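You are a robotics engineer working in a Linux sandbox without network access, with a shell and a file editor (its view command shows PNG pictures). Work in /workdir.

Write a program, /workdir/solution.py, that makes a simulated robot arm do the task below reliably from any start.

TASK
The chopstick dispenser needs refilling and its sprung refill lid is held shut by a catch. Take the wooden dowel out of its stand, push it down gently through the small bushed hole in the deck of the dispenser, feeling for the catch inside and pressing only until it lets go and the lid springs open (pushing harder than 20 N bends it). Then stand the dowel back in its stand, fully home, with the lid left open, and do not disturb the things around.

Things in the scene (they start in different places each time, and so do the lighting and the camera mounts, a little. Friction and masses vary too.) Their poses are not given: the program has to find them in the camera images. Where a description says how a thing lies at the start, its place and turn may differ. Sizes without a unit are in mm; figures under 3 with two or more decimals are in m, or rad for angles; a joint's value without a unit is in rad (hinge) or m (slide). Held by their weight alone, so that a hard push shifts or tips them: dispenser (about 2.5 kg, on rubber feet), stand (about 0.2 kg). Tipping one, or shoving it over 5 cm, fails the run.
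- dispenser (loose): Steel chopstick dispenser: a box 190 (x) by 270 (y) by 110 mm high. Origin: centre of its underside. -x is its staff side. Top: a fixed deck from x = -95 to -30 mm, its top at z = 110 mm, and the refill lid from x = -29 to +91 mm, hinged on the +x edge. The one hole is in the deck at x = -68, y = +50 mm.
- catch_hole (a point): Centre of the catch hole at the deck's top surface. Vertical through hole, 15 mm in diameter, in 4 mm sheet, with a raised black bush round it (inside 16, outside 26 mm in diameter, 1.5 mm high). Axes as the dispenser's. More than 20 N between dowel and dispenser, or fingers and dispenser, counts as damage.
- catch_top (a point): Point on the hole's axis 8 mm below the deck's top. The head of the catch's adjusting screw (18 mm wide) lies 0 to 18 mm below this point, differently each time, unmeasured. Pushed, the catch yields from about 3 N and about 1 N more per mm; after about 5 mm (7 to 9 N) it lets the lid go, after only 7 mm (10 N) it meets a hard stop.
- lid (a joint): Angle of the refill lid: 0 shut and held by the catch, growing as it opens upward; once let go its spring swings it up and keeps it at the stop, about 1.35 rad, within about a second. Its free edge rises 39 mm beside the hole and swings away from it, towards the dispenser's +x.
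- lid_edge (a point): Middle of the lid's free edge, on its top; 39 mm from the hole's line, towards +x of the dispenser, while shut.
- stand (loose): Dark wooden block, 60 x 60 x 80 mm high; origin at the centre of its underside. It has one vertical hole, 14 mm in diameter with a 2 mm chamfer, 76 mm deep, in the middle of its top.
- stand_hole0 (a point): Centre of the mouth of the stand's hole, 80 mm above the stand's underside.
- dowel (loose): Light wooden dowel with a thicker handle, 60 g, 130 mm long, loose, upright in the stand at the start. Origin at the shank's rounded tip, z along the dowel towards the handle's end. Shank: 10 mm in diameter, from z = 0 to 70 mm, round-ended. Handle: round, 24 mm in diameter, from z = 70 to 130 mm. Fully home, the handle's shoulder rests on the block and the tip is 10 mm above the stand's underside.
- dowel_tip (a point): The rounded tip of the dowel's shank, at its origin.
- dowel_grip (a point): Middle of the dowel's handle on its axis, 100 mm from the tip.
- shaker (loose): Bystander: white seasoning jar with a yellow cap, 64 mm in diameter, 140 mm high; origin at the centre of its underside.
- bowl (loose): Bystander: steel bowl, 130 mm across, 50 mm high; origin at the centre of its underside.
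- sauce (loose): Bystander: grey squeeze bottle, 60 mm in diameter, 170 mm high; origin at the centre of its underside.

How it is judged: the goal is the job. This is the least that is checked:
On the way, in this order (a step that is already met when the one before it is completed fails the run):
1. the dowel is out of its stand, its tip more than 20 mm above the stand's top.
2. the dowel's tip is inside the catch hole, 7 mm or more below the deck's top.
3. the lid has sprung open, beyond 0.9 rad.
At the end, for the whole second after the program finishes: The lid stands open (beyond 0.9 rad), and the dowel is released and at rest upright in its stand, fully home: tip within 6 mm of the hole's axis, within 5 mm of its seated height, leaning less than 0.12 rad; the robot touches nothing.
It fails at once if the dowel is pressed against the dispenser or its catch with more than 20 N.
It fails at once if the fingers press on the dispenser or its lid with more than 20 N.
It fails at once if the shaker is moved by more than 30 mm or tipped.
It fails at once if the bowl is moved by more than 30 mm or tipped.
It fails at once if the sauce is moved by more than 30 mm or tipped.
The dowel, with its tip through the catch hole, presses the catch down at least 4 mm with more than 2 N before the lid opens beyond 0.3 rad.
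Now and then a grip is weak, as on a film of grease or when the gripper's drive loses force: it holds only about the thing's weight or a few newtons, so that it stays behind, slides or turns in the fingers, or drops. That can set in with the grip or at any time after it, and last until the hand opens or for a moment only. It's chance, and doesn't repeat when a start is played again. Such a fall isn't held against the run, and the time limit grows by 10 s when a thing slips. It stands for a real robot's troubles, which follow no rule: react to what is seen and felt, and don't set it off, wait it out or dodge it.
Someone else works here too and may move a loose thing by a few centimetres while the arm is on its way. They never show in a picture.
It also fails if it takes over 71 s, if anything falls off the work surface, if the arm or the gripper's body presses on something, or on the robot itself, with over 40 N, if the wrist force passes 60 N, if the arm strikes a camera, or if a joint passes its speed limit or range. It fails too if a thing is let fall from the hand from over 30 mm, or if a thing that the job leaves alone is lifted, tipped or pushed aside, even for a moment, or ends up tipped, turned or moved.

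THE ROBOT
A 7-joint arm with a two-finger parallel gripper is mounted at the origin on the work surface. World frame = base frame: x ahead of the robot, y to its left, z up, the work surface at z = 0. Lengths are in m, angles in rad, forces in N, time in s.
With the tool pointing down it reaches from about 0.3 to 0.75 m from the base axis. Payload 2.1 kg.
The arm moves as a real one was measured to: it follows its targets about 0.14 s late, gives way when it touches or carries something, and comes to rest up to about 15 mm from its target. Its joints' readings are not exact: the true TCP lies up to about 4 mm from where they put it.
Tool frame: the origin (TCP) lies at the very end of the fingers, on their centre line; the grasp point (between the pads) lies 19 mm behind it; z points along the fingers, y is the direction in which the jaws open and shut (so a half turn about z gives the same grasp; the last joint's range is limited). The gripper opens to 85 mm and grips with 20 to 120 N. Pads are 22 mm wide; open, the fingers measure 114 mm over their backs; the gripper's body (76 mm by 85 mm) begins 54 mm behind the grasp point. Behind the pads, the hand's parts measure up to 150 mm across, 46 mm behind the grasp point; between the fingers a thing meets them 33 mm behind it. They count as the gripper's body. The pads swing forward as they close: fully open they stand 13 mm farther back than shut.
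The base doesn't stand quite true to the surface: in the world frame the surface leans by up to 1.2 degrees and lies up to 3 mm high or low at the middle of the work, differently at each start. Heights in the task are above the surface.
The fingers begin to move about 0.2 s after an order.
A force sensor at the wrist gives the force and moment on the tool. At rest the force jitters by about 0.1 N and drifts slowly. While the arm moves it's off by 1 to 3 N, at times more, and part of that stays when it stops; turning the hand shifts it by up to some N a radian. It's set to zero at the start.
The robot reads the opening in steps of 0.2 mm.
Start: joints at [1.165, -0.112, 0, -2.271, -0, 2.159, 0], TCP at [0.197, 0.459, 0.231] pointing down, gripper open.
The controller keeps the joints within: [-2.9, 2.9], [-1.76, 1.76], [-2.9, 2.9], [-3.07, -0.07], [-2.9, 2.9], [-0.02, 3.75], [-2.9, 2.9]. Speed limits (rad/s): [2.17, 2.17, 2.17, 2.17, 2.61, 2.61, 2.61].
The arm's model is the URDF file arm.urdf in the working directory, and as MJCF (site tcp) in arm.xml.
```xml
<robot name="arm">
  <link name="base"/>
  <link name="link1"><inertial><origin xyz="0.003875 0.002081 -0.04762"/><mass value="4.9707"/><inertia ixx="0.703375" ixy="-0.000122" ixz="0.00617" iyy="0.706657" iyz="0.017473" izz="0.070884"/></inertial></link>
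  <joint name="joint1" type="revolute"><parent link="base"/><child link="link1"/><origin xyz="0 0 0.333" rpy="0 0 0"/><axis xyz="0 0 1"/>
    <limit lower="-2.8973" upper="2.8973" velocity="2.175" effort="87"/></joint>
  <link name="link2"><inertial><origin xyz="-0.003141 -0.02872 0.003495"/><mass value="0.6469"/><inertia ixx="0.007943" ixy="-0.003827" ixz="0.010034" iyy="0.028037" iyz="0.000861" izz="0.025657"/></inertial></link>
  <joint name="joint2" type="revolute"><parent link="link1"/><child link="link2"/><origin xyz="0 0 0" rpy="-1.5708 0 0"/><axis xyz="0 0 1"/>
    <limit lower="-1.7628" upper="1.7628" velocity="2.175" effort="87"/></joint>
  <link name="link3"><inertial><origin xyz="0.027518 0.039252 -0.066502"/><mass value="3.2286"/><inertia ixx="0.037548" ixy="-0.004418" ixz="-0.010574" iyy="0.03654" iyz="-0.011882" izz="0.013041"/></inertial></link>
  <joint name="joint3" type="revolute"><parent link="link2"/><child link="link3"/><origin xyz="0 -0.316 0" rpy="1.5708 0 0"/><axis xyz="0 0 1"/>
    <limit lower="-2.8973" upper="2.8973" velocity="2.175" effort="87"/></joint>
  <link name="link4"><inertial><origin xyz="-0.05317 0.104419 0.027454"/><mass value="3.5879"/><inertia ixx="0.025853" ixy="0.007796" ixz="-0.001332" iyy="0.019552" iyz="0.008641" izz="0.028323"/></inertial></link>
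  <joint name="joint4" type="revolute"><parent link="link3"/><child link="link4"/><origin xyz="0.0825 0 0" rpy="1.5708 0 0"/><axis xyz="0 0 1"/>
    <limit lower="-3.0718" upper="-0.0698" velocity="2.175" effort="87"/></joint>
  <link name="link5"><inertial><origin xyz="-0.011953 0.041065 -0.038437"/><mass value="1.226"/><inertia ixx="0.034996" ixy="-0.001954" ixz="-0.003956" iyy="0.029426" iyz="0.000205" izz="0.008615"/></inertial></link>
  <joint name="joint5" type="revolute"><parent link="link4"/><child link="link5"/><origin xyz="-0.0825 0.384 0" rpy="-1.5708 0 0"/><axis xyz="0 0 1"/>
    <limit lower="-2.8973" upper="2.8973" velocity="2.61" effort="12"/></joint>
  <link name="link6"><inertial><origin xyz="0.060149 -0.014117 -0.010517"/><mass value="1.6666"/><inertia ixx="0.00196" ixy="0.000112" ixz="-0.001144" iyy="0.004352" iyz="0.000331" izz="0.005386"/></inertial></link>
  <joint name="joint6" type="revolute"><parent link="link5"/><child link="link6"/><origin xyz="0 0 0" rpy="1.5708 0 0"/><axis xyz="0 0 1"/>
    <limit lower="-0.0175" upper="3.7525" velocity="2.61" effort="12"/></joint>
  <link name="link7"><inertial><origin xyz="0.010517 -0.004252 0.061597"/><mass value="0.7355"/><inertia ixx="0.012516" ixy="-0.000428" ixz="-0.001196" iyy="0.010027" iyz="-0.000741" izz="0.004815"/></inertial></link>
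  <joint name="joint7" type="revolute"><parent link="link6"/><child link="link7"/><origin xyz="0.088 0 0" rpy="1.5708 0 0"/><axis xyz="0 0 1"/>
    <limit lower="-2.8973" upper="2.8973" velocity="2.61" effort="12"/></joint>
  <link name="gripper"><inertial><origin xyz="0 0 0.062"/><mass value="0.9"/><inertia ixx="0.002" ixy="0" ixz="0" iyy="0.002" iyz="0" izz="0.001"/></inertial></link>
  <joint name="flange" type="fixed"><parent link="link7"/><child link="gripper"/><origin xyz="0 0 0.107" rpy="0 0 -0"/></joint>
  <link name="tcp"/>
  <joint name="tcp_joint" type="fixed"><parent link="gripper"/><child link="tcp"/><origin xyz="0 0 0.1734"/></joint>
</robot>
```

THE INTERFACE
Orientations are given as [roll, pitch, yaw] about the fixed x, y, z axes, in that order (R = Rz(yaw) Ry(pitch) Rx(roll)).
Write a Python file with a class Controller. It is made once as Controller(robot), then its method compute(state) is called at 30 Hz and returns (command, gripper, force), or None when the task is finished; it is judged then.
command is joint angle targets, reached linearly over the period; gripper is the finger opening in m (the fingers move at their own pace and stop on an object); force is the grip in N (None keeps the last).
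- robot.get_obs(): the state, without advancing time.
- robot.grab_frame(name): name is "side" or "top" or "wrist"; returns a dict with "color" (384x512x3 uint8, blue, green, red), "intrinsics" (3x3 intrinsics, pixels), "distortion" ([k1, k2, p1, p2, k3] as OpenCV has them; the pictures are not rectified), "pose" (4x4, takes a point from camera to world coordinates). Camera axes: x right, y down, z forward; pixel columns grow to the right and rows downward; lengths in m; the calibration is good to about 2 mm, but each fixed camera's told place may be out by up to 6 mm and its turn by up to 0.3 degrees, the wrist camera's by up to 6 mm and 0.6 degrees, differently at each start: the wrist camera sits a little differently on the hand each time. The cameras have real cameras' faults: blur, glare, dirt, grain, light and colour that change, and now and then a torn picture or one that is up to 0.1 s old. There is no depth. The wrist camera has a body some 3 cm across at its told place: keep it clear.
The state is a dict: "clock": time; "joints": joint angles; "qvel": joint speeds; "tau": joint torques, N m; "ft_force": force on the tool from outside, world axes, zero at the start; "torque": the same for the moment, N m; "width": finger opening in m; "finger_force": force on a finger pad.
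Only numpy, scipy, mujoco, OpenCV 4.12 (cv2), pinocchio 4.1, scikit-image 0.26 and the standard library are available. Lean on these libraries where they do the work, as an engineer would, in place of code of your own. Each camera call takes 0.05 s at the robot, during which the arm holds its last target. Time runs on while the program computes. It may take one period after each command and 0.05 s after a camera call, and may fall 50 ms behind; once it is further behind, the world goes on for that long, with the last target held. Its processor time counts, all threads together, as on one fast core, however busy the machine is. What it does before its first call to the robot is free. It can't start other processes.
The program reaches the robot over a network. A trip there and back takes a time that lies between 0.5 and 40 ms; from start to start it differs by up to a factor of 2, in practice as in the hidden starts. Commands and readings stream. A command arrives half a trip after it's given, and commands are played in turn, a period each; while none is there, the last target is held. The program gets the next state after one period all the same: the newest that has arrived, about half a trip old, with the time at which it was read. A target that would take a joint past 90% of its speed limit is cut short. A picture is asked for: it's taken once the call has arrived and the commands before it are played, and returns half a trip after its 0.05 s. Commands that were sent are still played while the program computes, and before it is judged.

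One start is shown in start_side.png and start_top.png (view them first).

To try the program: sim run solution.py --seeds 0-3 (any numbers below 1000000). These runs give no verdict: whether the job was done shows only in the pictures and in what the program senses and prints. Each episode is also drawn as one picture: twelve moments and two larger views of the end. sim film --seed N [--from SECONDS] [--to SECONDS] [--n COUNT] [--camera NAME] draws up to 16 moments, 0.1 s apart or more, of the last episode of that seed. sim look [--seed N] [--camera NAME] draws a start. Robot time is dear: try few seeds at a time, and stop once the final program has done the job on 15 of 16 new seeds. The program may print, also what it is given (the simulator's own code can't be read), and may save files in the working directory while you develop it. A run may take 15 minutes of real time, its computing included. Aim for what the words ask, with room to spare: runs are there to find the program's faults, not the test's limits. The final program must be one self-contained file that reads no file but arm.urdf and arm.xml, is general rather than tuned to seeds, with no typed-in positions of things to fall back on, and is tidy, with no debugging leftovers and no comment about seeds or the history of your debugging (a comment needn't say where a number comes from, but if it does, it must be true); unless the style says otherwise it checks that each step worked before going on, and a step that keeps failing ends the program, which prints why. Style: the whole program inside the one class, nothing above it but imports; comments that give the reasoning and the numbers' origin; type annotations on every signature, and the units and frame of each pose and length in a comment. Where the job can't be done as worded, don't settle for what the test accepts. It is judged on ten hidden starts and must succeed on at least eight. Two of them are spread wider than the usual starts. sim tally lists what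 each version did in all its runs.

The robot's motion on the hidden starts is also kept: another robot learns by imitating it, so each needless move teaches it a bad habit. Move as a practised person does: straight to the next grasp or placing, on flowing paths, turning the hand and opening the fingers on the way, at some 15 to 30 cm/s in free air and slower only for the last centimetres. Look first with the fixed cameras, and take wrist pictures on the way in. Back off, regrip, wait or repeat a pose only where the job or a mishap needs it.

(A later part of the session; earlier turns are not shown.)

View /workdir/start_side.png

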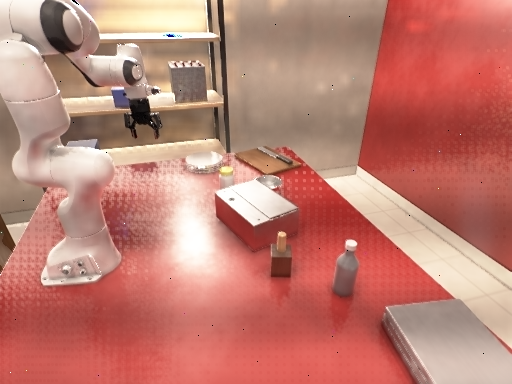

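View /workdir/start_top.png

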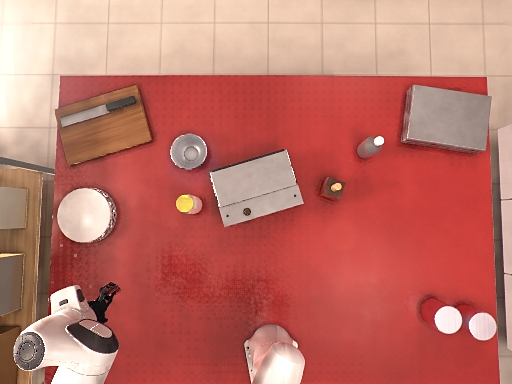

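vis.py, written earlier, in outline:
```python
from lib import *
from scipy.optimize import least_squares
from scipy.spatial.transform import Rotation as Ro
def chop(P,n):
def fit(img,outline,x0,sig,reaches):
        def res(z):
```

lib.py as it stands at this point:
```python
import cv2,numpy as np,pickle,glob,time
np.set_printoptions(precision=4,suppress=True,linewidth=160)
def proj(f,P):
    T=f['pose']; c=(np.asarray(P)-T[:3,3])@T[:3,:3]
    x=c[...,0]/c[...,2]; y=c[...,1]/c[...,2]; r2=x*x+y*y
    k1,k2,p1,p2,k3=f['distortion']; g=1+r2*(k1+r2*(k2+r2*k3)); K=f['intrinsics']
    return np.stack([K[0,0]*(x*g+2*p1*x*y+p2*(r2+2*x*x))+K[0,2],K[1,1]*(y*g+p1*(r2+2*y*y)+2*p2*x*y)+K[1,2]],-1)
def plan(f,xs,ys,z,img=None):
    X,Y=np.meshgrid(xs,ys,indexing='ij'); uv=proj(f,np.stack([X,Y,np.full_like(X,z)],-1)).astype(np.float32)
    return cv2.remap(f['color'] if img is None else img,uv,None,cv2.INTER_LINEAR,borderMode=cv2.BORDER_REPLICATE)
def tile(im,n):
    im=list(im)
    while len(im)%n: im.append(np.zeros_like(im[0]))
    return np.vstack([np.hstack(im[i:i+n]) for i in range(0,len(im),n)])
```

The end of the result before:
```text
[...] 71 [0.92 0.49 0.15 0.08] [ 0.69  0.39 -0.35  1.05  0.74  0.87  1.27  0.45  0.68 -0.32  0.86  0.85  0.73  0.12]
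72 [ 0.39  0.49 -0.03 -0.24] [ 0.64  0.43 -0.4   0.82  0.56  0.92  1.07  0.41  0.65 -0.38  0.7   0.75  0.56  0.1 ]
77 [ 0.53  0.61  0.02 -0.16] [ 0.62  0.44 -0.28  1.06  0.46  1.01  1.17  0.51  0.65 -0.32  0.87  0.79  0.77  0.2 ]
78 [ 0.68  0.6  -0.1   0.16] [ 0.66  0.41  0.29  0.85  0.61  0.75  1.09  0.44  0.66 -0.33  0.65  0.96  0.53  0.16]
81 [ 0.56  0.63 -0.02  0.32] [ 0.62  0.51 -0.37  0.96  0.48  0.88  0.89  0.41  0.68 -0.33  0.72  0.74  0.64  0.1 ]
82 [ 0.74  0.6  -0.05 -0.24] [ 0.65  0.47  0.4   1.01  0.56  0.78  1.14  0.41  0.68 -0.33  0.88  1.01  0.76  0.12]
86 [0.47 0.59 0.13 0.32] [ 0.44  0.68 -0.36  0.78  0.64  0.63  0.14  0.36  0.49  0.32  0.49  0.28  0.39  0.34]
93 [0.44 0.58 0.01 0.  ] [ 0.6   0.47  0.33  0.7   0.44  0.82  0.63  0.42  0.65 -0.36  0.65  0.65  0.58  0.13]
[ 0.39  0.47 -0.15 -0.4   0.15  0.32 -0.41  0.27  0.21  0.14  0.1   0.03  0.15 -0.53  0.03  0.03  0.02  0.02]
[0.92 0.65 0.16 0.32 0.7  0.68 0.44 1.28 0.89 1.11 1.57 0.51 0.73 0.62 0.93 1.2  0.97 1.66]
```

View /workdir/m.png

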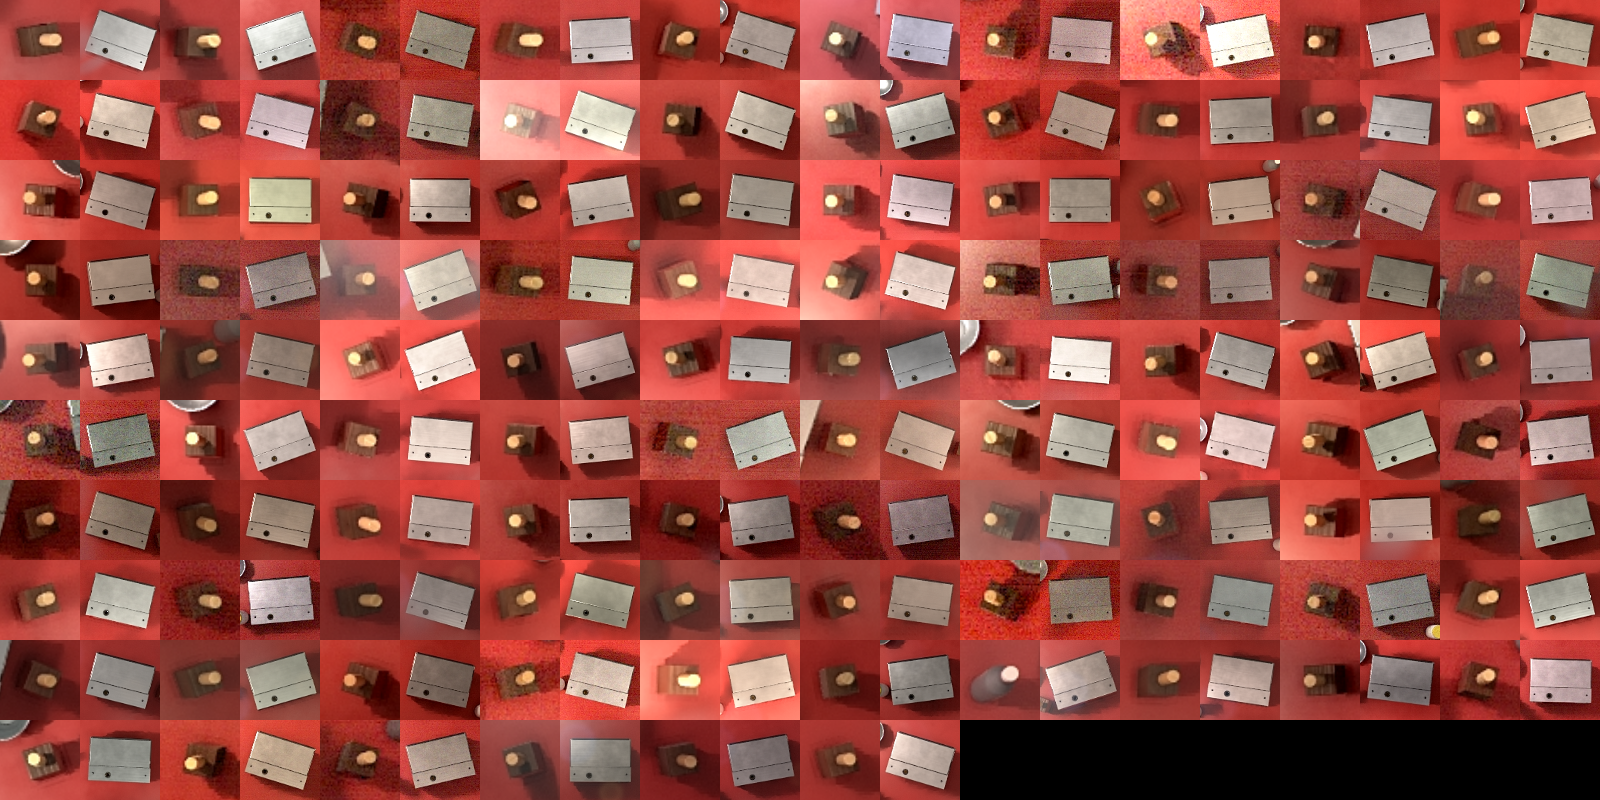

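```bash
cd /workdir; cat > t9.py <<'E'
from vis import *
np.set_printoptions(precision=1,suppress=True,linewidth=160)
L,F=pickle.load(open('d/p1.pkl','rb'))
D=pickle.load(open(sorted(glob.glob('d/s*.pkl'))[0],'rb'))
def Rz(a): return np.array([[np.cos(a),-np.sin(a),0],[np.sin(a),np.cos(a),0],[0,0,1]])
def arc(r,z,a0,a1,n,c=(0,0)):
    a=np.linspace(a0,a1,n+1); P=np.c_[c[0]+r*np.cos(a),c[1]+r*np.sin(a),np.full(n+1,z)]; return np.stack([P[:-1],P[1:]],1)
ims=[]
for f in F[6:9]:
    g=cv2.GaussianBlur(f['color'].astype(np.float32),(0,0),.8)[...,1].copy()
    def out(x): return proj(f,arc(.0131,.001,0,2*np.pi,20)+x)
    x,q,c=fit(g,out,[.553,.003,.11],[.01,.01,.01],(16,6,3)); print('bush',x*1e3,q,c)
    E=np.concatenate([chop([[.033,-.185,0],[-.022,-.185,0]],4),chop([[-.027,-.18,0],[-.027,.08,0]],12),chop([[-.022,.085,0],[.033,.085,0]],4)])
    def out2(x): return proj(f,E@Rz(x[3]).T+x[:3])
    x2,q,c=fit(g,out2,np.r_[x,-.32],[.01,.01,.01,.1],(16,6,3)); print('deck',x2*1e3,q,c)
    im=cv2.resize(f['color'],None,fx=2,fy=2,interpolation=cv2.INTER_CUBIC); draw(im,out(x),2); draw(im,out2(x2),2); ims.append(im[200:600])
cv2.imwrite('m.png',np.vstack(ims))
cv2.imwrite('m2.png',tile([cv2.resize(f['color'][110:280,170:340],None,fx=4,fy=4,interpolation=cv2.INTER_CUBIC) for f in (F[14],F[18])],2))
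E
python t9.py
```

View /workdir/m.png

View /workdir/m2.png

```text
bush [538.6   1.1 105. ] 0.4 4.683342
deck [ 546.9    9.3   89.2 -331.5] 0.55 5.554764
bush [550.5   7.7 103.8] 0.3 5.586525
deck [ 548.6    6.    82.3 -334.3] 0.65 6.844902
bush [539.4   5.  102.1] 0.5 3.3448372
deck [ 543.5   -2.5  100.2 -335.5] 0.6 4.4690742
```

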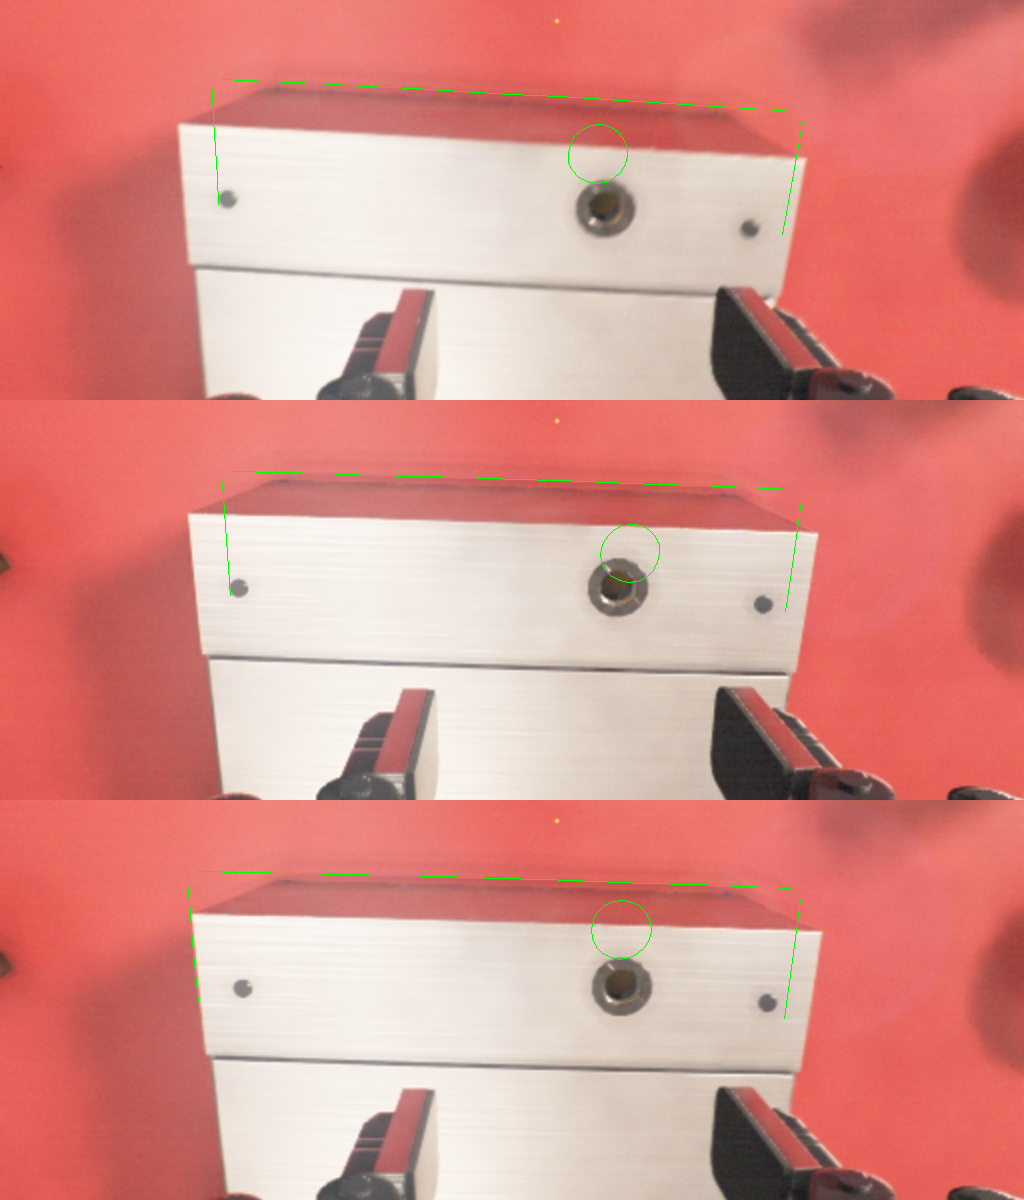

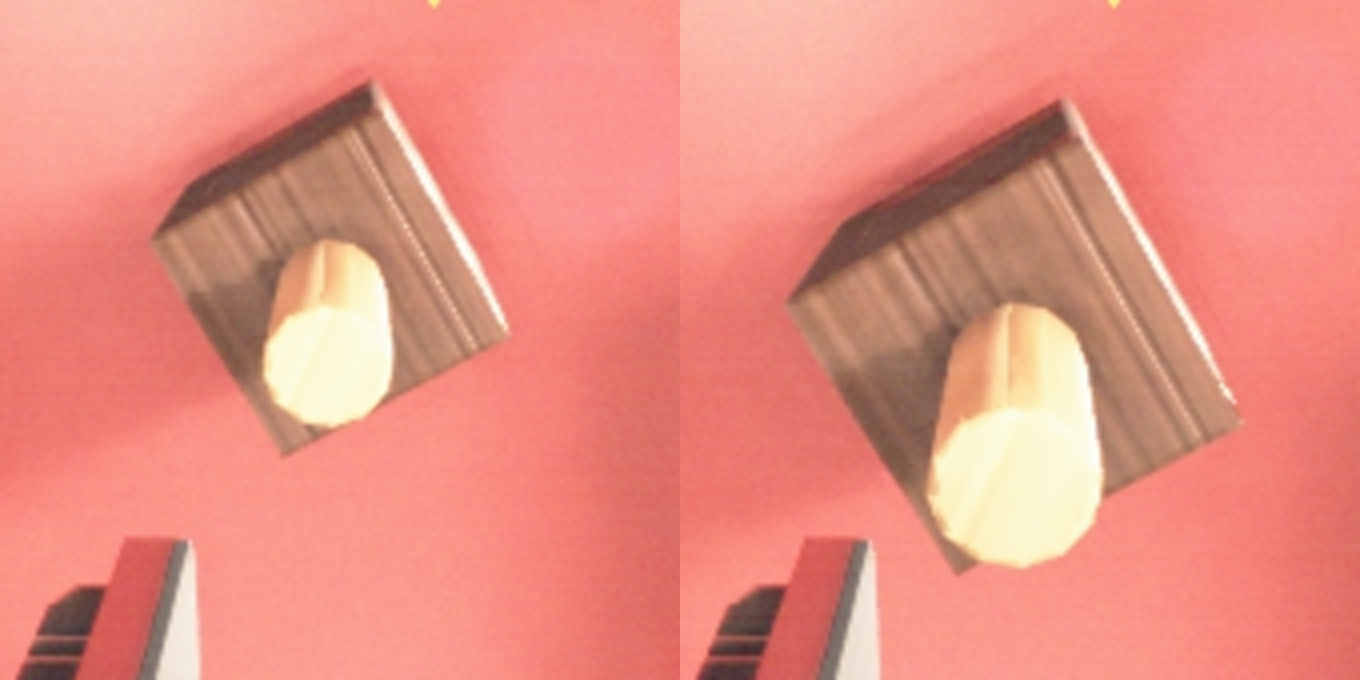

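```bash
cd /workdir; cat > solution.py <<'E'
from collections import deque
from typing import Any, Callable, Iterator

import cv2
import mujoco
import numpy as np
from scipy.optimize import least_squares
from scipy.spatial.transform import Rotation


class Controller:
    class Failure(Exception):
        pass

    PERIOD = 1 / 30
    KQ = np.array([40, 30, 50, 25, 35, 25, 10.0])
    KX = np.repeat([400.0, 15.0], 3)
    DQ = np.array([5.4, 6.1, 5.1, 5.9, 3.3, 2.4, 1.1])
    DX = np.repeat([37.0, 2.0], 3)
    FRICTION = np.array([0.87, 1.46, 0.70, 0.86, 0.50, 0.49, 0.41])
    BIAS = np.array([-0.25, -1.49, -0.19, 0.63, -0.03, 0.03, 0.09])
    DELAY = 0.08
    BLEND = 0.45
    GREEN = np.array([0.0, 1.0, 0.0])
    RED = np.array([0.0, -0.6, 1.0])
    YELLOW = np.array([-1.0, 1.0, 0.0])
    UP = np.array([0.0, 0.0, 1.0])

    def __init__(self, robot: Any) -> None:
        cv2.setNumThreads(1)
        self.robot = robot
        self.model = mujoco.MjModel.from_xml_path("arm.xml")
        self.data = mujoco.MjData(self.model)
        self.script = self._job()
        self.now = -self.PERIOD
        self.opening = 0.085
        self.grip = 60.0
        self.mount_error = np.eye(4)
        self.holding = False
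        self.last_picture = -1.0

    def compute(self, state: dict) -> tuple[np.ndarray, float, float] | None:
        self.state = state
        try:
            next(self.script)
        except StopIteration:
            return None
        except self.Failure as why:
            print(f"Giving up: {why}")
            return None
        return self._servo(), self.opening, self.grip

    # ---- motion
    def _kinematics(self, q: np.ndarray) -> tuple[np.ndarray, np.ndarray]:
        self.data.qpos[:] = q
        mujoco.mj_kinematics(self.model, self.data)
        mujoco.mj_comPos(self.model, self.data)
        return self.data.site_xpos[0].copy(), self.data.site_xmat[0].reshape(3, 3).copy()

    def _jacobian(self, point: np.ndarray) -> np.ndarray:
        jac = np.zeros((6, 7))
        mujoco.mj_jac(self.model, self.data, jac[:3], jac[3:], point, self.model.nbody - 1)
        return jac

    @staticmethod
    def _attitude(pitch: float, yaw: float) -> np.ndarray:
        return Rotation.from_euler("xyz", [np.pi, pitch, yaw]).as_matrix()

    def _solve(self, pose: np.ndarray, q: np.ndarray, rounds: int = 2) -> np.ndarray:
        want = self._attitude(*pose[3:])
        for _ in range(rounds):
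            p, rot = self._kinematics(q)
            error = np.r_[pose[:3] - p, Rotation.from_matrix(want @ rot.T).as_rotvec(), -q[2]]
            q = q + np.linalg.solve(np.vstack([self._jacobian(p), np.eye(7)[2]]), error)
        return q

    def _start_motion(self) -> None:
        self.q_ref = self.state["joints"].copy()
        p, rot = self._kinematics(self.q_ref)
        self.aim = np.r_[p, 0.0, np.arctan2(rot[1, 0], rot[0, 0])]
        self.ref = self.aim.copy()
        self.v_ref = np.zeros(7)
        self.trim = np.zeros(7)
        self.load = np.zeros(3)
        self.now = self.state["clock"] - self.PERIOD
        self.trail = deque([np.r_[self.now, self.aim]], maxlen=20)
        self.q_trail = deque([np.r_[self.now, self.q_ref]], maxlen=6)

    @staticmethod
    def _recall(trail: deque, times: np.ndarray | float) -> np.ndarray:
        rows = np.array(trail)
        return np.stack([np.interp(times, rows[:, 0], column) for column in rows.T[1:]], -1)

    def _step(self) -> float:
        return float(np.clip(self.state["clock"] - self.now, self.PERIOD, 0.13))

    def _servo(self) -> np.ndarray:
        dt = self._step()
        self.now += dt
        self.trail.append(np.r_[self.now, self.aim])
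        window = np.hanning(19)
        self.ref = window @ self._recall(self.trail, self.now - np.linspace(0, self.BLEND, 19)) / window.sum()
        q = self._solve(self.ref, self.q_ref)
        v = (q - self.q_ref) / dt
        acceleration = (v - self.v_ref) / dt
        self.q_ref, self.v_ref = q, v
        self.q_trail.append(np.r_[self.now, q])
        error = self._recall(self.q_trail, self.now - self.DELAY) - self.state["joints"]
        self.now = max(self.now, self.state["clock"])

        tcp, _ = self._kinematics(q)
        jac = self._jacobian(self.data.xpos[-1])
        stiffness = np.diag(self.KQ) + jac.T @ (self.KX[:, None] * jac)
        damping = np.diag(self.DQ) + jac.T @ (self.DX[:, None] * jac)
        inertial = np.zeros(7)
        mujoco.mj_makeM(self.model, self.data)
        mujoco.mj_mulM(self.model, self.data, inertial, acceleration)
        self.trim += 3.0 * dt * stiffness @ np.clip(error, -0.004, 0.004)
        self.trim = np.clip(self.trim, -self.FRICTION, self.FRICTION)
        torque = (damping @ v + inertial + self.BIAS + self.trim + self._jacobian(tcp)[:3].T @ self.load
                  + 0.8 * self.FRICTION * np.tanh((v + 3.0 * error) / 0.005))
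        return q + 0.25 * error + np.linalg.solve(stiffness, torque)

    def _glide(self, goal: np.ndarray, speed: float) -> bool:
        gap = goal - self.aim
        length = max(np.linalg.norm(gap[:3]), 0.2 * np.abs(gap[3:]).max(), 1e-9)
        share = min(1.0, speed * self._step() / length)
        self.aim = self.aim + share * gap
        return share == 1.0

    def _move(self, goal: np.ndarray, speed: float) -> Iterator[None]:
        arrived = False
        while not arrived:
            arrived = self._glide(goal, speed)
            yield

    def _wait(self, seconds: float) -> Iterator[None]:
        end = self.now + seconds
        while self.now < end:
            yield

    def _halt(self) -> None:
        self.aim = self.ref.copy()
        self.trail = deque([np.r_[self.now, self.aim]], maxlen=20)

    def _tcp(self) -> np.ndarray:
        return self._kinematics(self.state["joints"])[0]

    # ---- cameras
    def _picture(self, name: str) -> dict:
        frame = dict(self.robot.grab_frame(name))
        frame["smooth"] = cv2.GaussianBlur(frame["color"].astype(np.float32), (0, 0), 0.8)
        if name == "wrist":
            frame["tool"] = frame["pose"] @ self.tool_in_camera
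            frame["pose"] = frame["pose"] @ self.mount_error
        self.state = self.robot.get_obs()
        self.last_picture = self.state["clock"]
        return frame

    @staticmethod
    def _project(frame: dict, points: np.ndarray) -> np.ndarray:
        local = (points - frame["pose"][:3, 3]) @ frame["pose"][:3, :3]
        flat = local[..., :2] / local[..., 2:]
        r2 = (flat * flat).sum(-1, keepdims=True)
        k1, k2, p1, p2, k3 = frame["distortion"]
        skew = np.array([p2, p1])
        bent = flat * (1 + r2 * (k1 + r2 * (k2 + r2 * k3)) + 2 * (flat @ skew)[..., None]) + r2 * skew
        return bent * frame["intrinsics"].diagonal()[:2] + frame["intrinsics"][:2, 2]

    def _plan_view(self, frame: dict, image: np.ndarray, xs: np.ndarray, ys: np.ndarray, z: float) -> np.ndarray:
        grid = np.stack(np.meshgrid(xs, ys, [z], indexing="ij"), -1)[:, :, 0]
        return cv2.remap(image, self._project(frame, grid).astype(np.float32), None, cv2.INTER_LINEAR,
                         borderMode=cv2.BORDER_REPLICATE)

    def _spot_dispenser(self, frame: dict) -> np.ndarray:
        cell = 0.004
        xs, ys = np.arange(0.15, 0.95, cell), np.arange(-0.65, 0.65, cell)
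        view = np.log(self._plan_view(frame, frame["smooth"][..., 1], xs, ys, 0.11) + 20)
        x, y = np.mgrid[-46:47, -46:47] * cell
        best = (-np.inf,)
        for yaw in np.arange(-1.2, 1.21, 0.08):
            u, v = np.cos(yaw) * x + np.sin(yaw) * y, np.cos(yaw) * y - np.sin(yaw) * x
            edge = np.maximum(abs(u) - 0.095, abs(v) - 0.135)
            radius = np.hypot(u + 0.068, v - 0.050)
            zones = ((1.0, abs(edge + 0.007) < 0.007), (-1.0, abs(edge - 0.007) < 0.007),
                     (-0.5, radius < 0.013), (0.5, abs(radius - 0.020) < 0.005))
            score = cv2.filter2D(view, -1, sum(weight * zone / zone.sum() for weight, zone in zones))
            i, j = np.unravel_index(score.argmax(), score.shape)
            best = max(best, (score[i, j], xs[i], ys[j], yaw))
        hole = np.array([best[1], best[2], 0.11]) + self._turn(best[3]) @ [-0.068, 0.050, 0.0]
        return np.r_[hole, best[3]]

    def _spot_stand(self, frame: dict) -> np.ndarray:
        cell = 0.003
        xs, ys = np.arange(0.15, 0.85, cell), np.arange(-0.65, 0.65, cell)
        image = np.log(frame["smooth"] + 10)
        lid = self.hole[:3] + self._turn(self.hole[3]) @ [0.09, -0.05, 0.0]
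        patch = np.linspace(-0.03, 0.03, 7)
        image -= np.median(self._plan_view(frame, image, lid[0] + patch, lid[1] + patch, 0.11), (0, 1))
        end, block = (self._plan_view(frame, image, xs, ys, z) for z in (0.14, 0.08))

        def ring(view: np.ndarray, radius: float, rank: int) -> np.ndarray:
            shifts = np.round(self._arc(radius / cell, 0, 2 * np.pi, 12)[:, 0, :2]).astype(int)
            return np.partition([np.roll(view, shift, (0, 1)) for shift in shifts], rank, 0)[rank]

        redness = block[..., 2] - block[..., 1]
        spot = end[..., 1] - ring(end[..., 1], 0.025, 10)
        cues = [spot, end[..., 2] - ring(block[..., 2], 0.022, 7), ring(redness, 0.056, 5) - ring(redness, 0.022, 7),
                end[..., 2] - end[..., 0] + ring(block[..., 2] - block[..., 0], 0.022, 3) - 0.2 * spot]
        score = cv2.GaussianBlur(np.prod(np.clip(cues, 0, 0.7), 0) ** 0.25, (0, 0), 1)
        score[abs(np.hypot(xs[:, None], ys) - 0.54) > 0.26] = 0
        i, j = np.unravel_index(score.argmax(), score.shape)
        return np.array([xs[i], ys[j], 0.08, 0.0])

    @staticmethod
    def _turn(yaw: float) -> np.ndarray:
        c, s = np.cos(yaw), np.sin(yaw)
        return np.array([[c, -s, 0.0], [s, c, 0.0], [0.0, 0.0, 1.0]])

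    @staticmethod
    def _line(start: Any, end: Any, pieces: int) -> np.ndarray:
        points = np.linspace(start, end, pieces + 1)
        return np.stack([points[:-1], points[1:]], 1)

    @classmethod
    def _arc(cls, radius: float, start: float, end: float, pieces: int, z: float = 0.0) -> np.ndarray:
        angle = cls._line(start, end, pieces)
        return np.stack([radius * np.cos(angle), radius * np.sin(angle), np.full_like(angle, z)], -1)

    def _fit(self, frame: dict, parts: list, place: Callable, guess: np.ndarray, spread: Any,
             search: int = 0, reaches: tuple = (6, 3)) -> tuple[np.ndarray, np.ndarray]:
        edges = np.concatenate([part for part, _ in parts])
        mix = np.concatenate([np.tile(colour, (len(part), 1)) for part, colour in parts])
        spread = np.asarray(spread)
        z = np.zeros(len(guess))

        def pixels(z: np.ndarray) -> np.ndarray:
            return self._project(frame, place(guess + z * spread, edges))

        def misses(z: np.ndarray) -> np.ndarray:
            return ((pixels(z).mean(1) - found) * normal).sum(1)

        def cost(z: np.ndarray) -> np.ndarray:
            miss = misses(z)
            return np.r_[weight * miss / np.sqrt(0.5 + 0.25 * (miss / max(0.7, reach / 4)) ** 2), z]

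        for stage, reach in enumerate(((search,) if search else ()) + reaches):
            ends = pixels(z)
            middle, along = ends.mean(1), ends[:, 1] - ends[:, 0]
            normal = along[:, ::-1] * [1, -1] / (np.linalg.norm(along, axis=1, keepdims=True) + 1e-9)
            seen = np.all((middle > 4) & (middle < [508, 380]), 1)
            if search and stage == 0:
                found, weight = middle + self._best_shift(frame, middle, normal, mix, search), np.ones(len(edges))
            else:
                offset, rise = self._edge_offsets(frame, ends, normal, mix, reach)
                found = middle + normal * offset[:, None]
                weight = seen * np.clip(rise / max(0.5 * np.percentile(rise, 70), 8.0), 0, 1)
            z = least_squares(cost, z, method="lm", max_nfev=5 * len(z) + 5, xtol=1e-3, ftol=1e-3).x
        good = (abs(misses(z)) < 1.3) & (weight > 0.4)
        shares = np.split(good, np.cumsum([len(part) for part, _ in parts])[:-1])
        return guess + z * spread, np.array([share.mean() for share in shares])

    @staticmethod
    def _best_shift(frame: dict, middle: np.ndarray, normal: np.ndarray, mix: np.ndarray, search: int) -> np.ndarray:
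        if "slopes" not in frame:
            half = cv2.GaussianBlur(frame["smooth"][::2, ::2], (0, 0), 1.0)
            frame["slopes"] = np.pad(np.dstack([cv2.Sobel(half, -1, 1, 0), cv2.Sobel(half, -1, 0, 1)]),
                                     ((100, 100), (100, 100), (0, 0)))
        n = min(search // 2, 60)
        votes = np.zeros((2 * n + 1, 2 * n + 1), np.float32)
        for (u, v), direction, colour in zip(np.round(middle / 2).astype(int) + 100, normal, mix):
            if n <= u < 456 - n and n <= v < 392 - n:
                window = frame["slopes"][v - n:v + n + 1, u - n:u + n + 1]
                rise = window @ np.outer(direction, colour).ravel().astype(np.float32)
                votes += rise / (60 + abs(rise))
        v, u = np.unravel_index(votes.argmax(), votes.shape)
        return 2.0 * np.array([u - n, v - n])

    @staticmethod
    def _edge_offsets(frame: dict, ends: np.ndarray, normal: np.ndarray, mix: np.ndarray,
                      reach: int) -> tuple[np.ndarray, np.ndarray]:
        steps = np.arange(-reach - 1, reach + 1.01, 0.5)
        feet = np.einsum("se,nep->nsp", np.array([[5, 1], [3, 3], [1, 5]]) / 6, ends)
        grid = feet[:, :, None] + steps[:, None] * normal[:, None, None]
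        colours = cv2.remap(frame["smooth"], grid.reshape(-1, len(steps), 2).astype(np.float32), None,
                            cv2.INTER_LINEAR, borderMode=cv2.BORDER_REPLICATE)
        profile = np.einsum("nskc,nc->nk", colours.reshape(len(ends), 3, -1, 3), mix) / 3
        rise, steps = profile[:, 4:] - profile[:, :-4], steps[2:-2]
        peak = (rise * np.exp(-0.5 * (steps / reach) ** 2)).argmax(1)
        height = rise[np.arange(len(ends)), peak]
        mass = (np.clip(rise - 0.6 * height[:, None], 0, None) + 1e-6) * (abs(steps - steps[peak, None]) <= 2)
        return mass @ steps / mass.sum(1), height

    def _upright(self, pose: np.ndarray, points: np.ndarray) -> np.ndarray:
        return points @ self._turn(pose[3]).T + pose[:3]

    def _calibrate(self) -> None:
        self.tool_in_camera = np.eye(4)
        frame = self._picture("wrist")
        tool = np.eye(4)
        tool[:3, 3], tool[:3, :3] = self._kinematics(self.state["joints"])
        self.tool_in_camera = np.linalg.inv(frame["pose"]) @ tool
        y = self.state["width"] / 2
        pad = np.concatenate([self._line([-0.011, y + 0.0012, -0.046], [-0.011, y + 0.0012, -0.019], 6),
                              self._line([-0.007, y, -0.013], [0.008, y, -0.013], 5),
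                              self._line([0.011, y, -0.017], [0.011, y, -0.032], 4)])
        pads = np.concatenate([pad, pad[:, ::-1] * [1, -1, 1]])
        pads = pads @ self.tool_in_camera[:3, :3].T + self.tool_in_camera[:3, 3]

        def place(x: np.ndarray, points: np.ndarray) -> np.ndarray:
            return (points - x[:3]) @ Rotation.from_rotvec(x[3:]).as_matrix()

        x, quality = self._fit(dict(frame, pose=np.eye(4)), [(pads, np.array([0.0, -0.35, 1.0]))], place,
                               np.zeros(6), [0.003] * 3 + [0.005] * 3, 24, (10, 5, 3))
        if quality[0] > 0.5:
            self.mount_error[:3, :3] = Rotation.from_rotvec(x[3:]).as_matrix()
            self.mount_error[:3, 3] = x[:3]

    def _block_outline(self, frame: dict, stand: np.ndarray) -> np.ndarray:
        eye = (frame["pose"][:3, 3] - stand[:3]) @ self._turn(stand[3])
        corners = 0.03 * np.array([[1, -1, 0], [1, 1, 0], [-1, 1, 0], [-1, -1, 0], [1, -1, 0]])
        lines = []
        for a, b in zip(corners[:-1], corners[1:]):
            drop = 0.08 * self.UP * (eye @ (a + b) / 0.06 > 0.03)
            lines.append(self._line(0.9 * a + 0.1 * b - drop, 0.1 * a + 0.9 * b - drop, 6))
        return np.concatenate(lines)

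    def _handle_outline(self, eye: np.ndarray) -> np.ndarray:
        facing = np.arctan2(eye[1], eye[0])
        side = np.arccos(min(1.0, 0.0117 / np.hypot(*eye[:2])))
        foot = self._arc(0.0117, facing - side, facing + side, 5)
        end = self._arc(0.0117, facing + side, facing + 2 * np.pi - side, 9, 0.06)
        return np.concatenate([foot, self._line(foot[-1, 1], end[0, 0], 4), end, self._line(end[-1, 1], foot[0, 0], 4)])

    def _search_px(self, frame: dict, point: np.ndarray) -> int:
        return int(0.06 * frame["intrinsics"][0, 0] / np.linalg.norm(frame["pose"][:3, 3] - point[:3]))

    def _block_yaw(self, frame: dict, stand: np.ndarray) -> float:
        def contrast(yaw: float) -> float:
            pose = np.r_[stand[:3], yaw]
            ends = self._project(frame, self._upright(pose, self._block_outline(frame, pose)))
            along = ends[:, 1] - ends[:, 0]
            normal = along[:, ::-1] * [1, -1] / np.linalg.norm(along, axis=1, keepdims=True)
            rise = self._edge_offsets(frame, ends, normal, np.tile(-self.RED, (len(ends), 1)), 3)[1]
            return np.sqrt(np.clip(rise, 0, None)).sum()
        return max(np.arange(12) * np.pi / 24, key=contrast)

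    def _see_full_stand(self, frame: dict) -> np.ndarray | None:
        def handle(stand: np.ndarray) -> tuple:
            return self._handle_outline((frame["pose"][:3, 3] - stand[:3]) @ self._turn(stand[3])), self.GREEN

        stand, _ = self._fit(frame, [handle(self.stand)], self._upright, self.stand, [0.05, 0.05, 0.002, 1e-6],
                             self._search_px(frame, self.stand), (8,))
        stand[3] = self._block_yaw(frame, stand)
        stand, quality = self._fit(frame, [handle(stand), (self._block_outline(frame, stand), -self.RED)],
                                   self._upright, stand, [0.01, 0.01, 0.008, 0.1])
        return stand if quality[0] > 0.6 and quality[1] > 0.3 else None

    def _see_empty_stand(self, frame: dict) -> np.ndarray | None:
        def parts(stand: np.ndarray) -> list:
            return [(self._block_outline(frame, stand), -self.RED)]

        stand, _ = self._fit(frame, parts(self.stand), self._upright, self.stand, [0.05, 0.05, 0.002, 0.1],
                             self._search_px(frame, self.stand), (8,))
        stand, quality = self._fit(frame, parts(stand), self._upright, stand, [0.01, 0.01, 0.004, 0.1])
        return stand if quality[0] > 0.55 else None

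    def _see_hole(self, frame: dict) -> np.ndarray | None:
        bush = (self._arc(0.013, 0, 2 * np.pi, 20, 0.001), -self.GREEN)
        deck = np.concatenate([self._line([0.033, 0.085, 0], [-0.022, 0.085, 0], 5),
                               self._line([-0.027, 0.08, 0], [-0.027, -0.18, 0], 12),
                               self._line([-0.022, -0.185, 0], [0.033, -0.185, 0], 5)])
        hole, _ = self._fit(frame, [bush], self._upright, self.hole, [0.05, 0.05, 0.001, 1e-6],
                            self._search_px(frame, self.hole), (5,))
        hole, quality = self._fit(frame, [bush, (deck, self.GREEN)], self._upright, hole, [0.005, 0.005, 0.008, 0.08],
                                  0, (14, 6, 3))
        return hole if quality[0] > 0.55 and quality[1] > 0.3 else None

    # ---- job
    def _home_in(self, name: str, see: Callable, offset: np.ndarray, cruise: float, gate: float) -> Iterator[None]:
        fixes = []
        descending = False
        deadline = None
        while True:
            target = getattr(self, name)
            goal = target[:3] + offset
            away = np.linalg.norm(self._tcp()[:2] - goal[:2])
            if away < 0.08 and self.state["clock"] - self.last_picture > 0.18:
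                frame = self._picture("wrist")
                fix = see(frame)
                if fix is not None:
                    fixes.append(fix)
                    setattr(self, name, fix)
                    goal = fix[:3] + offset
            if not descending:
                descending = self._glide(np.r_[goal[:2], cruise, 0.0, self.yaw], 0.28)
            elif self._glide(np.r_[goal + gate * self.UP, 0.0, self.yaw], 0.15):
                deadline = deadline or self.now + 3.0
                if len(fixes) > 1 and np.linalg.norm(fixes[-1][:3] - fixes[-2][:3]) < 0.002 and away < 0.002:
                    return
                if self.now > deadline:
                    raise self.Failure(f"the wrist camera cannot find the {name}")
            yield

    def _job(self) -> Iterator[None]:
        top = self._picture("top")
        self._calibrate()
        self.hole = self._spot_dispenser(top)
        self.stand = self._spot_stand(top)
        self.state = self.robot.get_obs()
        self._start_motion()
        self.yaw = self.hole[3]
        self.opening = 0.055
        yield from self._home_in("stand", self._see_full_stand, 0.013 * self.UP, 0.225, 0.065)
        yield from self._move(np.r_[self.stand[:3] + 0.013 * self.UP, 0, self.yaw], 0.12)
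        yield from self._wait(0.2)
        self.opening = 0.0
        yield from self._wait(0.9)
        self._picture("wrist")
        goal = np.r_[self.aim[:2], 0.27, 0, self.yaw]
        while not self._glide(goal, 0.2):
            if self.state["clock"] - self.last_picture > 0.25:
                self._picture("wrist")
            yield
        yield from self._home_in("hole", self._see_hole, 0.083 * self.UP, 0.27, 0.015)
        yield from self._wait(0.3)
        zero = self.state["ft_force"].copy()
        goal = np.r_[self.hole[:3] + 0.04 * self.UP, 0, self.yaw]
        while not self._glide(goal, 0.015):
            force = self.state["ft_force"] - zero
            self.load = -0.7 * max(force[2], 0) * self.UP
            if force[2] > 10.5:
                break
            if self.state["clock"] - self.last_picture > 0.3:
                self._picture("wrist")
            yield
        self._halt()
        self.load = np.zeros(3)
        goal = np.r_[self.aim[:2], 0.27, 0, self.yaw]
        while not self._glide(goal, 0.15):
            if self.state["clock"] - self.last_picture > 0.2:
                self._picture("wrist")
            yield
        yield from self._home_in("stand", self._see_empty_stand, 0.083 * self.UP, 0.27, 0.015)
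        self._picture("wrist")
        yield from self._move(np.r_[self.stand[:3] + 0.013 * self.UP, 0, self.yaw], 0.05)
        yield from self._wait(0.5)
        self.opening = 0.055
        yield from self._wait(0.6)
        yield from self._move(self.aim + [0, 0, 0.08, 0, 0], 0.2)
        yield from self._wait(0.5)
        self._picture("wrist")
        self._picture("side")
        self._picture("top")
E
cat > wrap.txt <<'E'

import pickle, time, sys
_Base = Controller
class Controller(_Base):
    def __init__(s, robot):
        super().__init__(robot); s.L=[]; s.F=[]
    def _picture(s, name):
        f=super()._picture(name)
        s.F.append(dict({k:v for k,v in f.items() if k!='smooth'},name=name,t=s.state['clock'],width=s.state['width'],fits=[],phase=s._phase())); f['rec']=s.F[-1]; return f
    def _phase(s):
        g=sys._getframe(); n=[]
        while g:
            n.append(g.f_code.co_name); g=g.f_back
        return n
    def _fit(s, frame, parts, place, guess, *a, **k):
        t=time.process_time(); x,q=super()._fit(frame,parts,place,guess,*a,**k); t=time.process_time()-t
        if 'rec' in frame: frame['rec']['fits'].append(dict(who=sys._getframe(1).f_code.co_name,x=x,q=q,guess=guess.copy(),t=t,px=s._project(frame,place(x,np.concatenate([p for p,_ in parts])))))
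        return x,q
    def compute(s, st):
        try:
            s._mischief(st); out=super().compute(st)
        except Exception:
            import traceback; print(traceback.format_exc()); out=None
        if out is None:
            fn=f'd/r{time.time_ns()}.pkl'; pickle.dump((s.L,s.F),open(fn,'wb')); print(fn); return None
        g=s.script; n=[]
        while g is not None and hasattr(g,'gi_code'): n.append(g.gi_code.co_name); g=g.gi_yieldfrom
        s.ph=n
        p,R=s._kinematics(s.state['joints'])
        s.L.append(dict(s.state,cmd=out[0],open=out[1],aim=s.aim.copy(),ref=s.ref.copy(),p=p,R=R,ph='/'.join(n[1:]),trim=s.trim.copy()))
        return s._tamper(out)
    def _mischief(s,st): pass
    def _tamper(s,out): return out
E
cat > show.py <<'E'
from lib import *
import sys
def load(k): 
    fs=sorted(glob.glob('d/r*.pkl')); return pickle.load(open(fs[k],'rb'))
def sheet(F,fn='m.png',crop=(60,330,100,440),k=1.5,n=4):
    ims=[]
    for f in F:
        im=cv2.resize(f['color'],None,fx=k,fy=k,interpolation=cv2.INTER_CUBIC); last={}
        for ft in f['fits']: last[ft['who']]=ft
        for ft in last.values():
            for a,b in ft['px']: cv2.line(im,tuple(((a+.5)*k).astype(int)),tuple(((b+.5)*k).astype(int)),(0,255,0),1)
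        im=im[int(crop[0]*k):int(crop[1]*k),int(crop[2]*k):int(crop[3]*k)].copy()
        cv2.putText(im,f"{f['t']:.2f} "+' '.join(str(ft['q'].round(2)) for ft in last.values()),(3,14),0,.45,(255,0,0),1); ims.append(im)
    cv2.imwrite(fn,tile(ims,n))
def fits(F):
    for f in F:
        last={}
        for ft in f['fits']: last[ft['who']]=ft
        print(f"{f['t']:.2f}",f['name'],(f['tool'][:3,3]*1e3).round(1) if 'tool' in f else '',*[f"{w} {(ft['x']*1e3).round(1)} {ft['q'].round(2)}" for w,ft in last.items()],f"{1e3*sum(ft['t'] for ft in f['fits']):.0f}ms")
def trace(L,t0=0,t1=99,step=3):
    for l in L[::step]:
        if t0<=l['clock']<=t1: print(f"{l['clock']:.2f}",(l['p']*1e3).round(1),(1e3*(l['p']-l['ref'][:3])).round(1),l['ft_force'].round(1),f"w{l['width']*1e3:.1f} f{l['finger_force']:.0f}",l['ph'])
E
cat solution.py wrap.txt > dev.py; sim run dev.py --seeds 0; python -c "
from show import *
L,F=load(-1); fits(F); trace(L); sheet(F[2:],n=6,k=1)"
```

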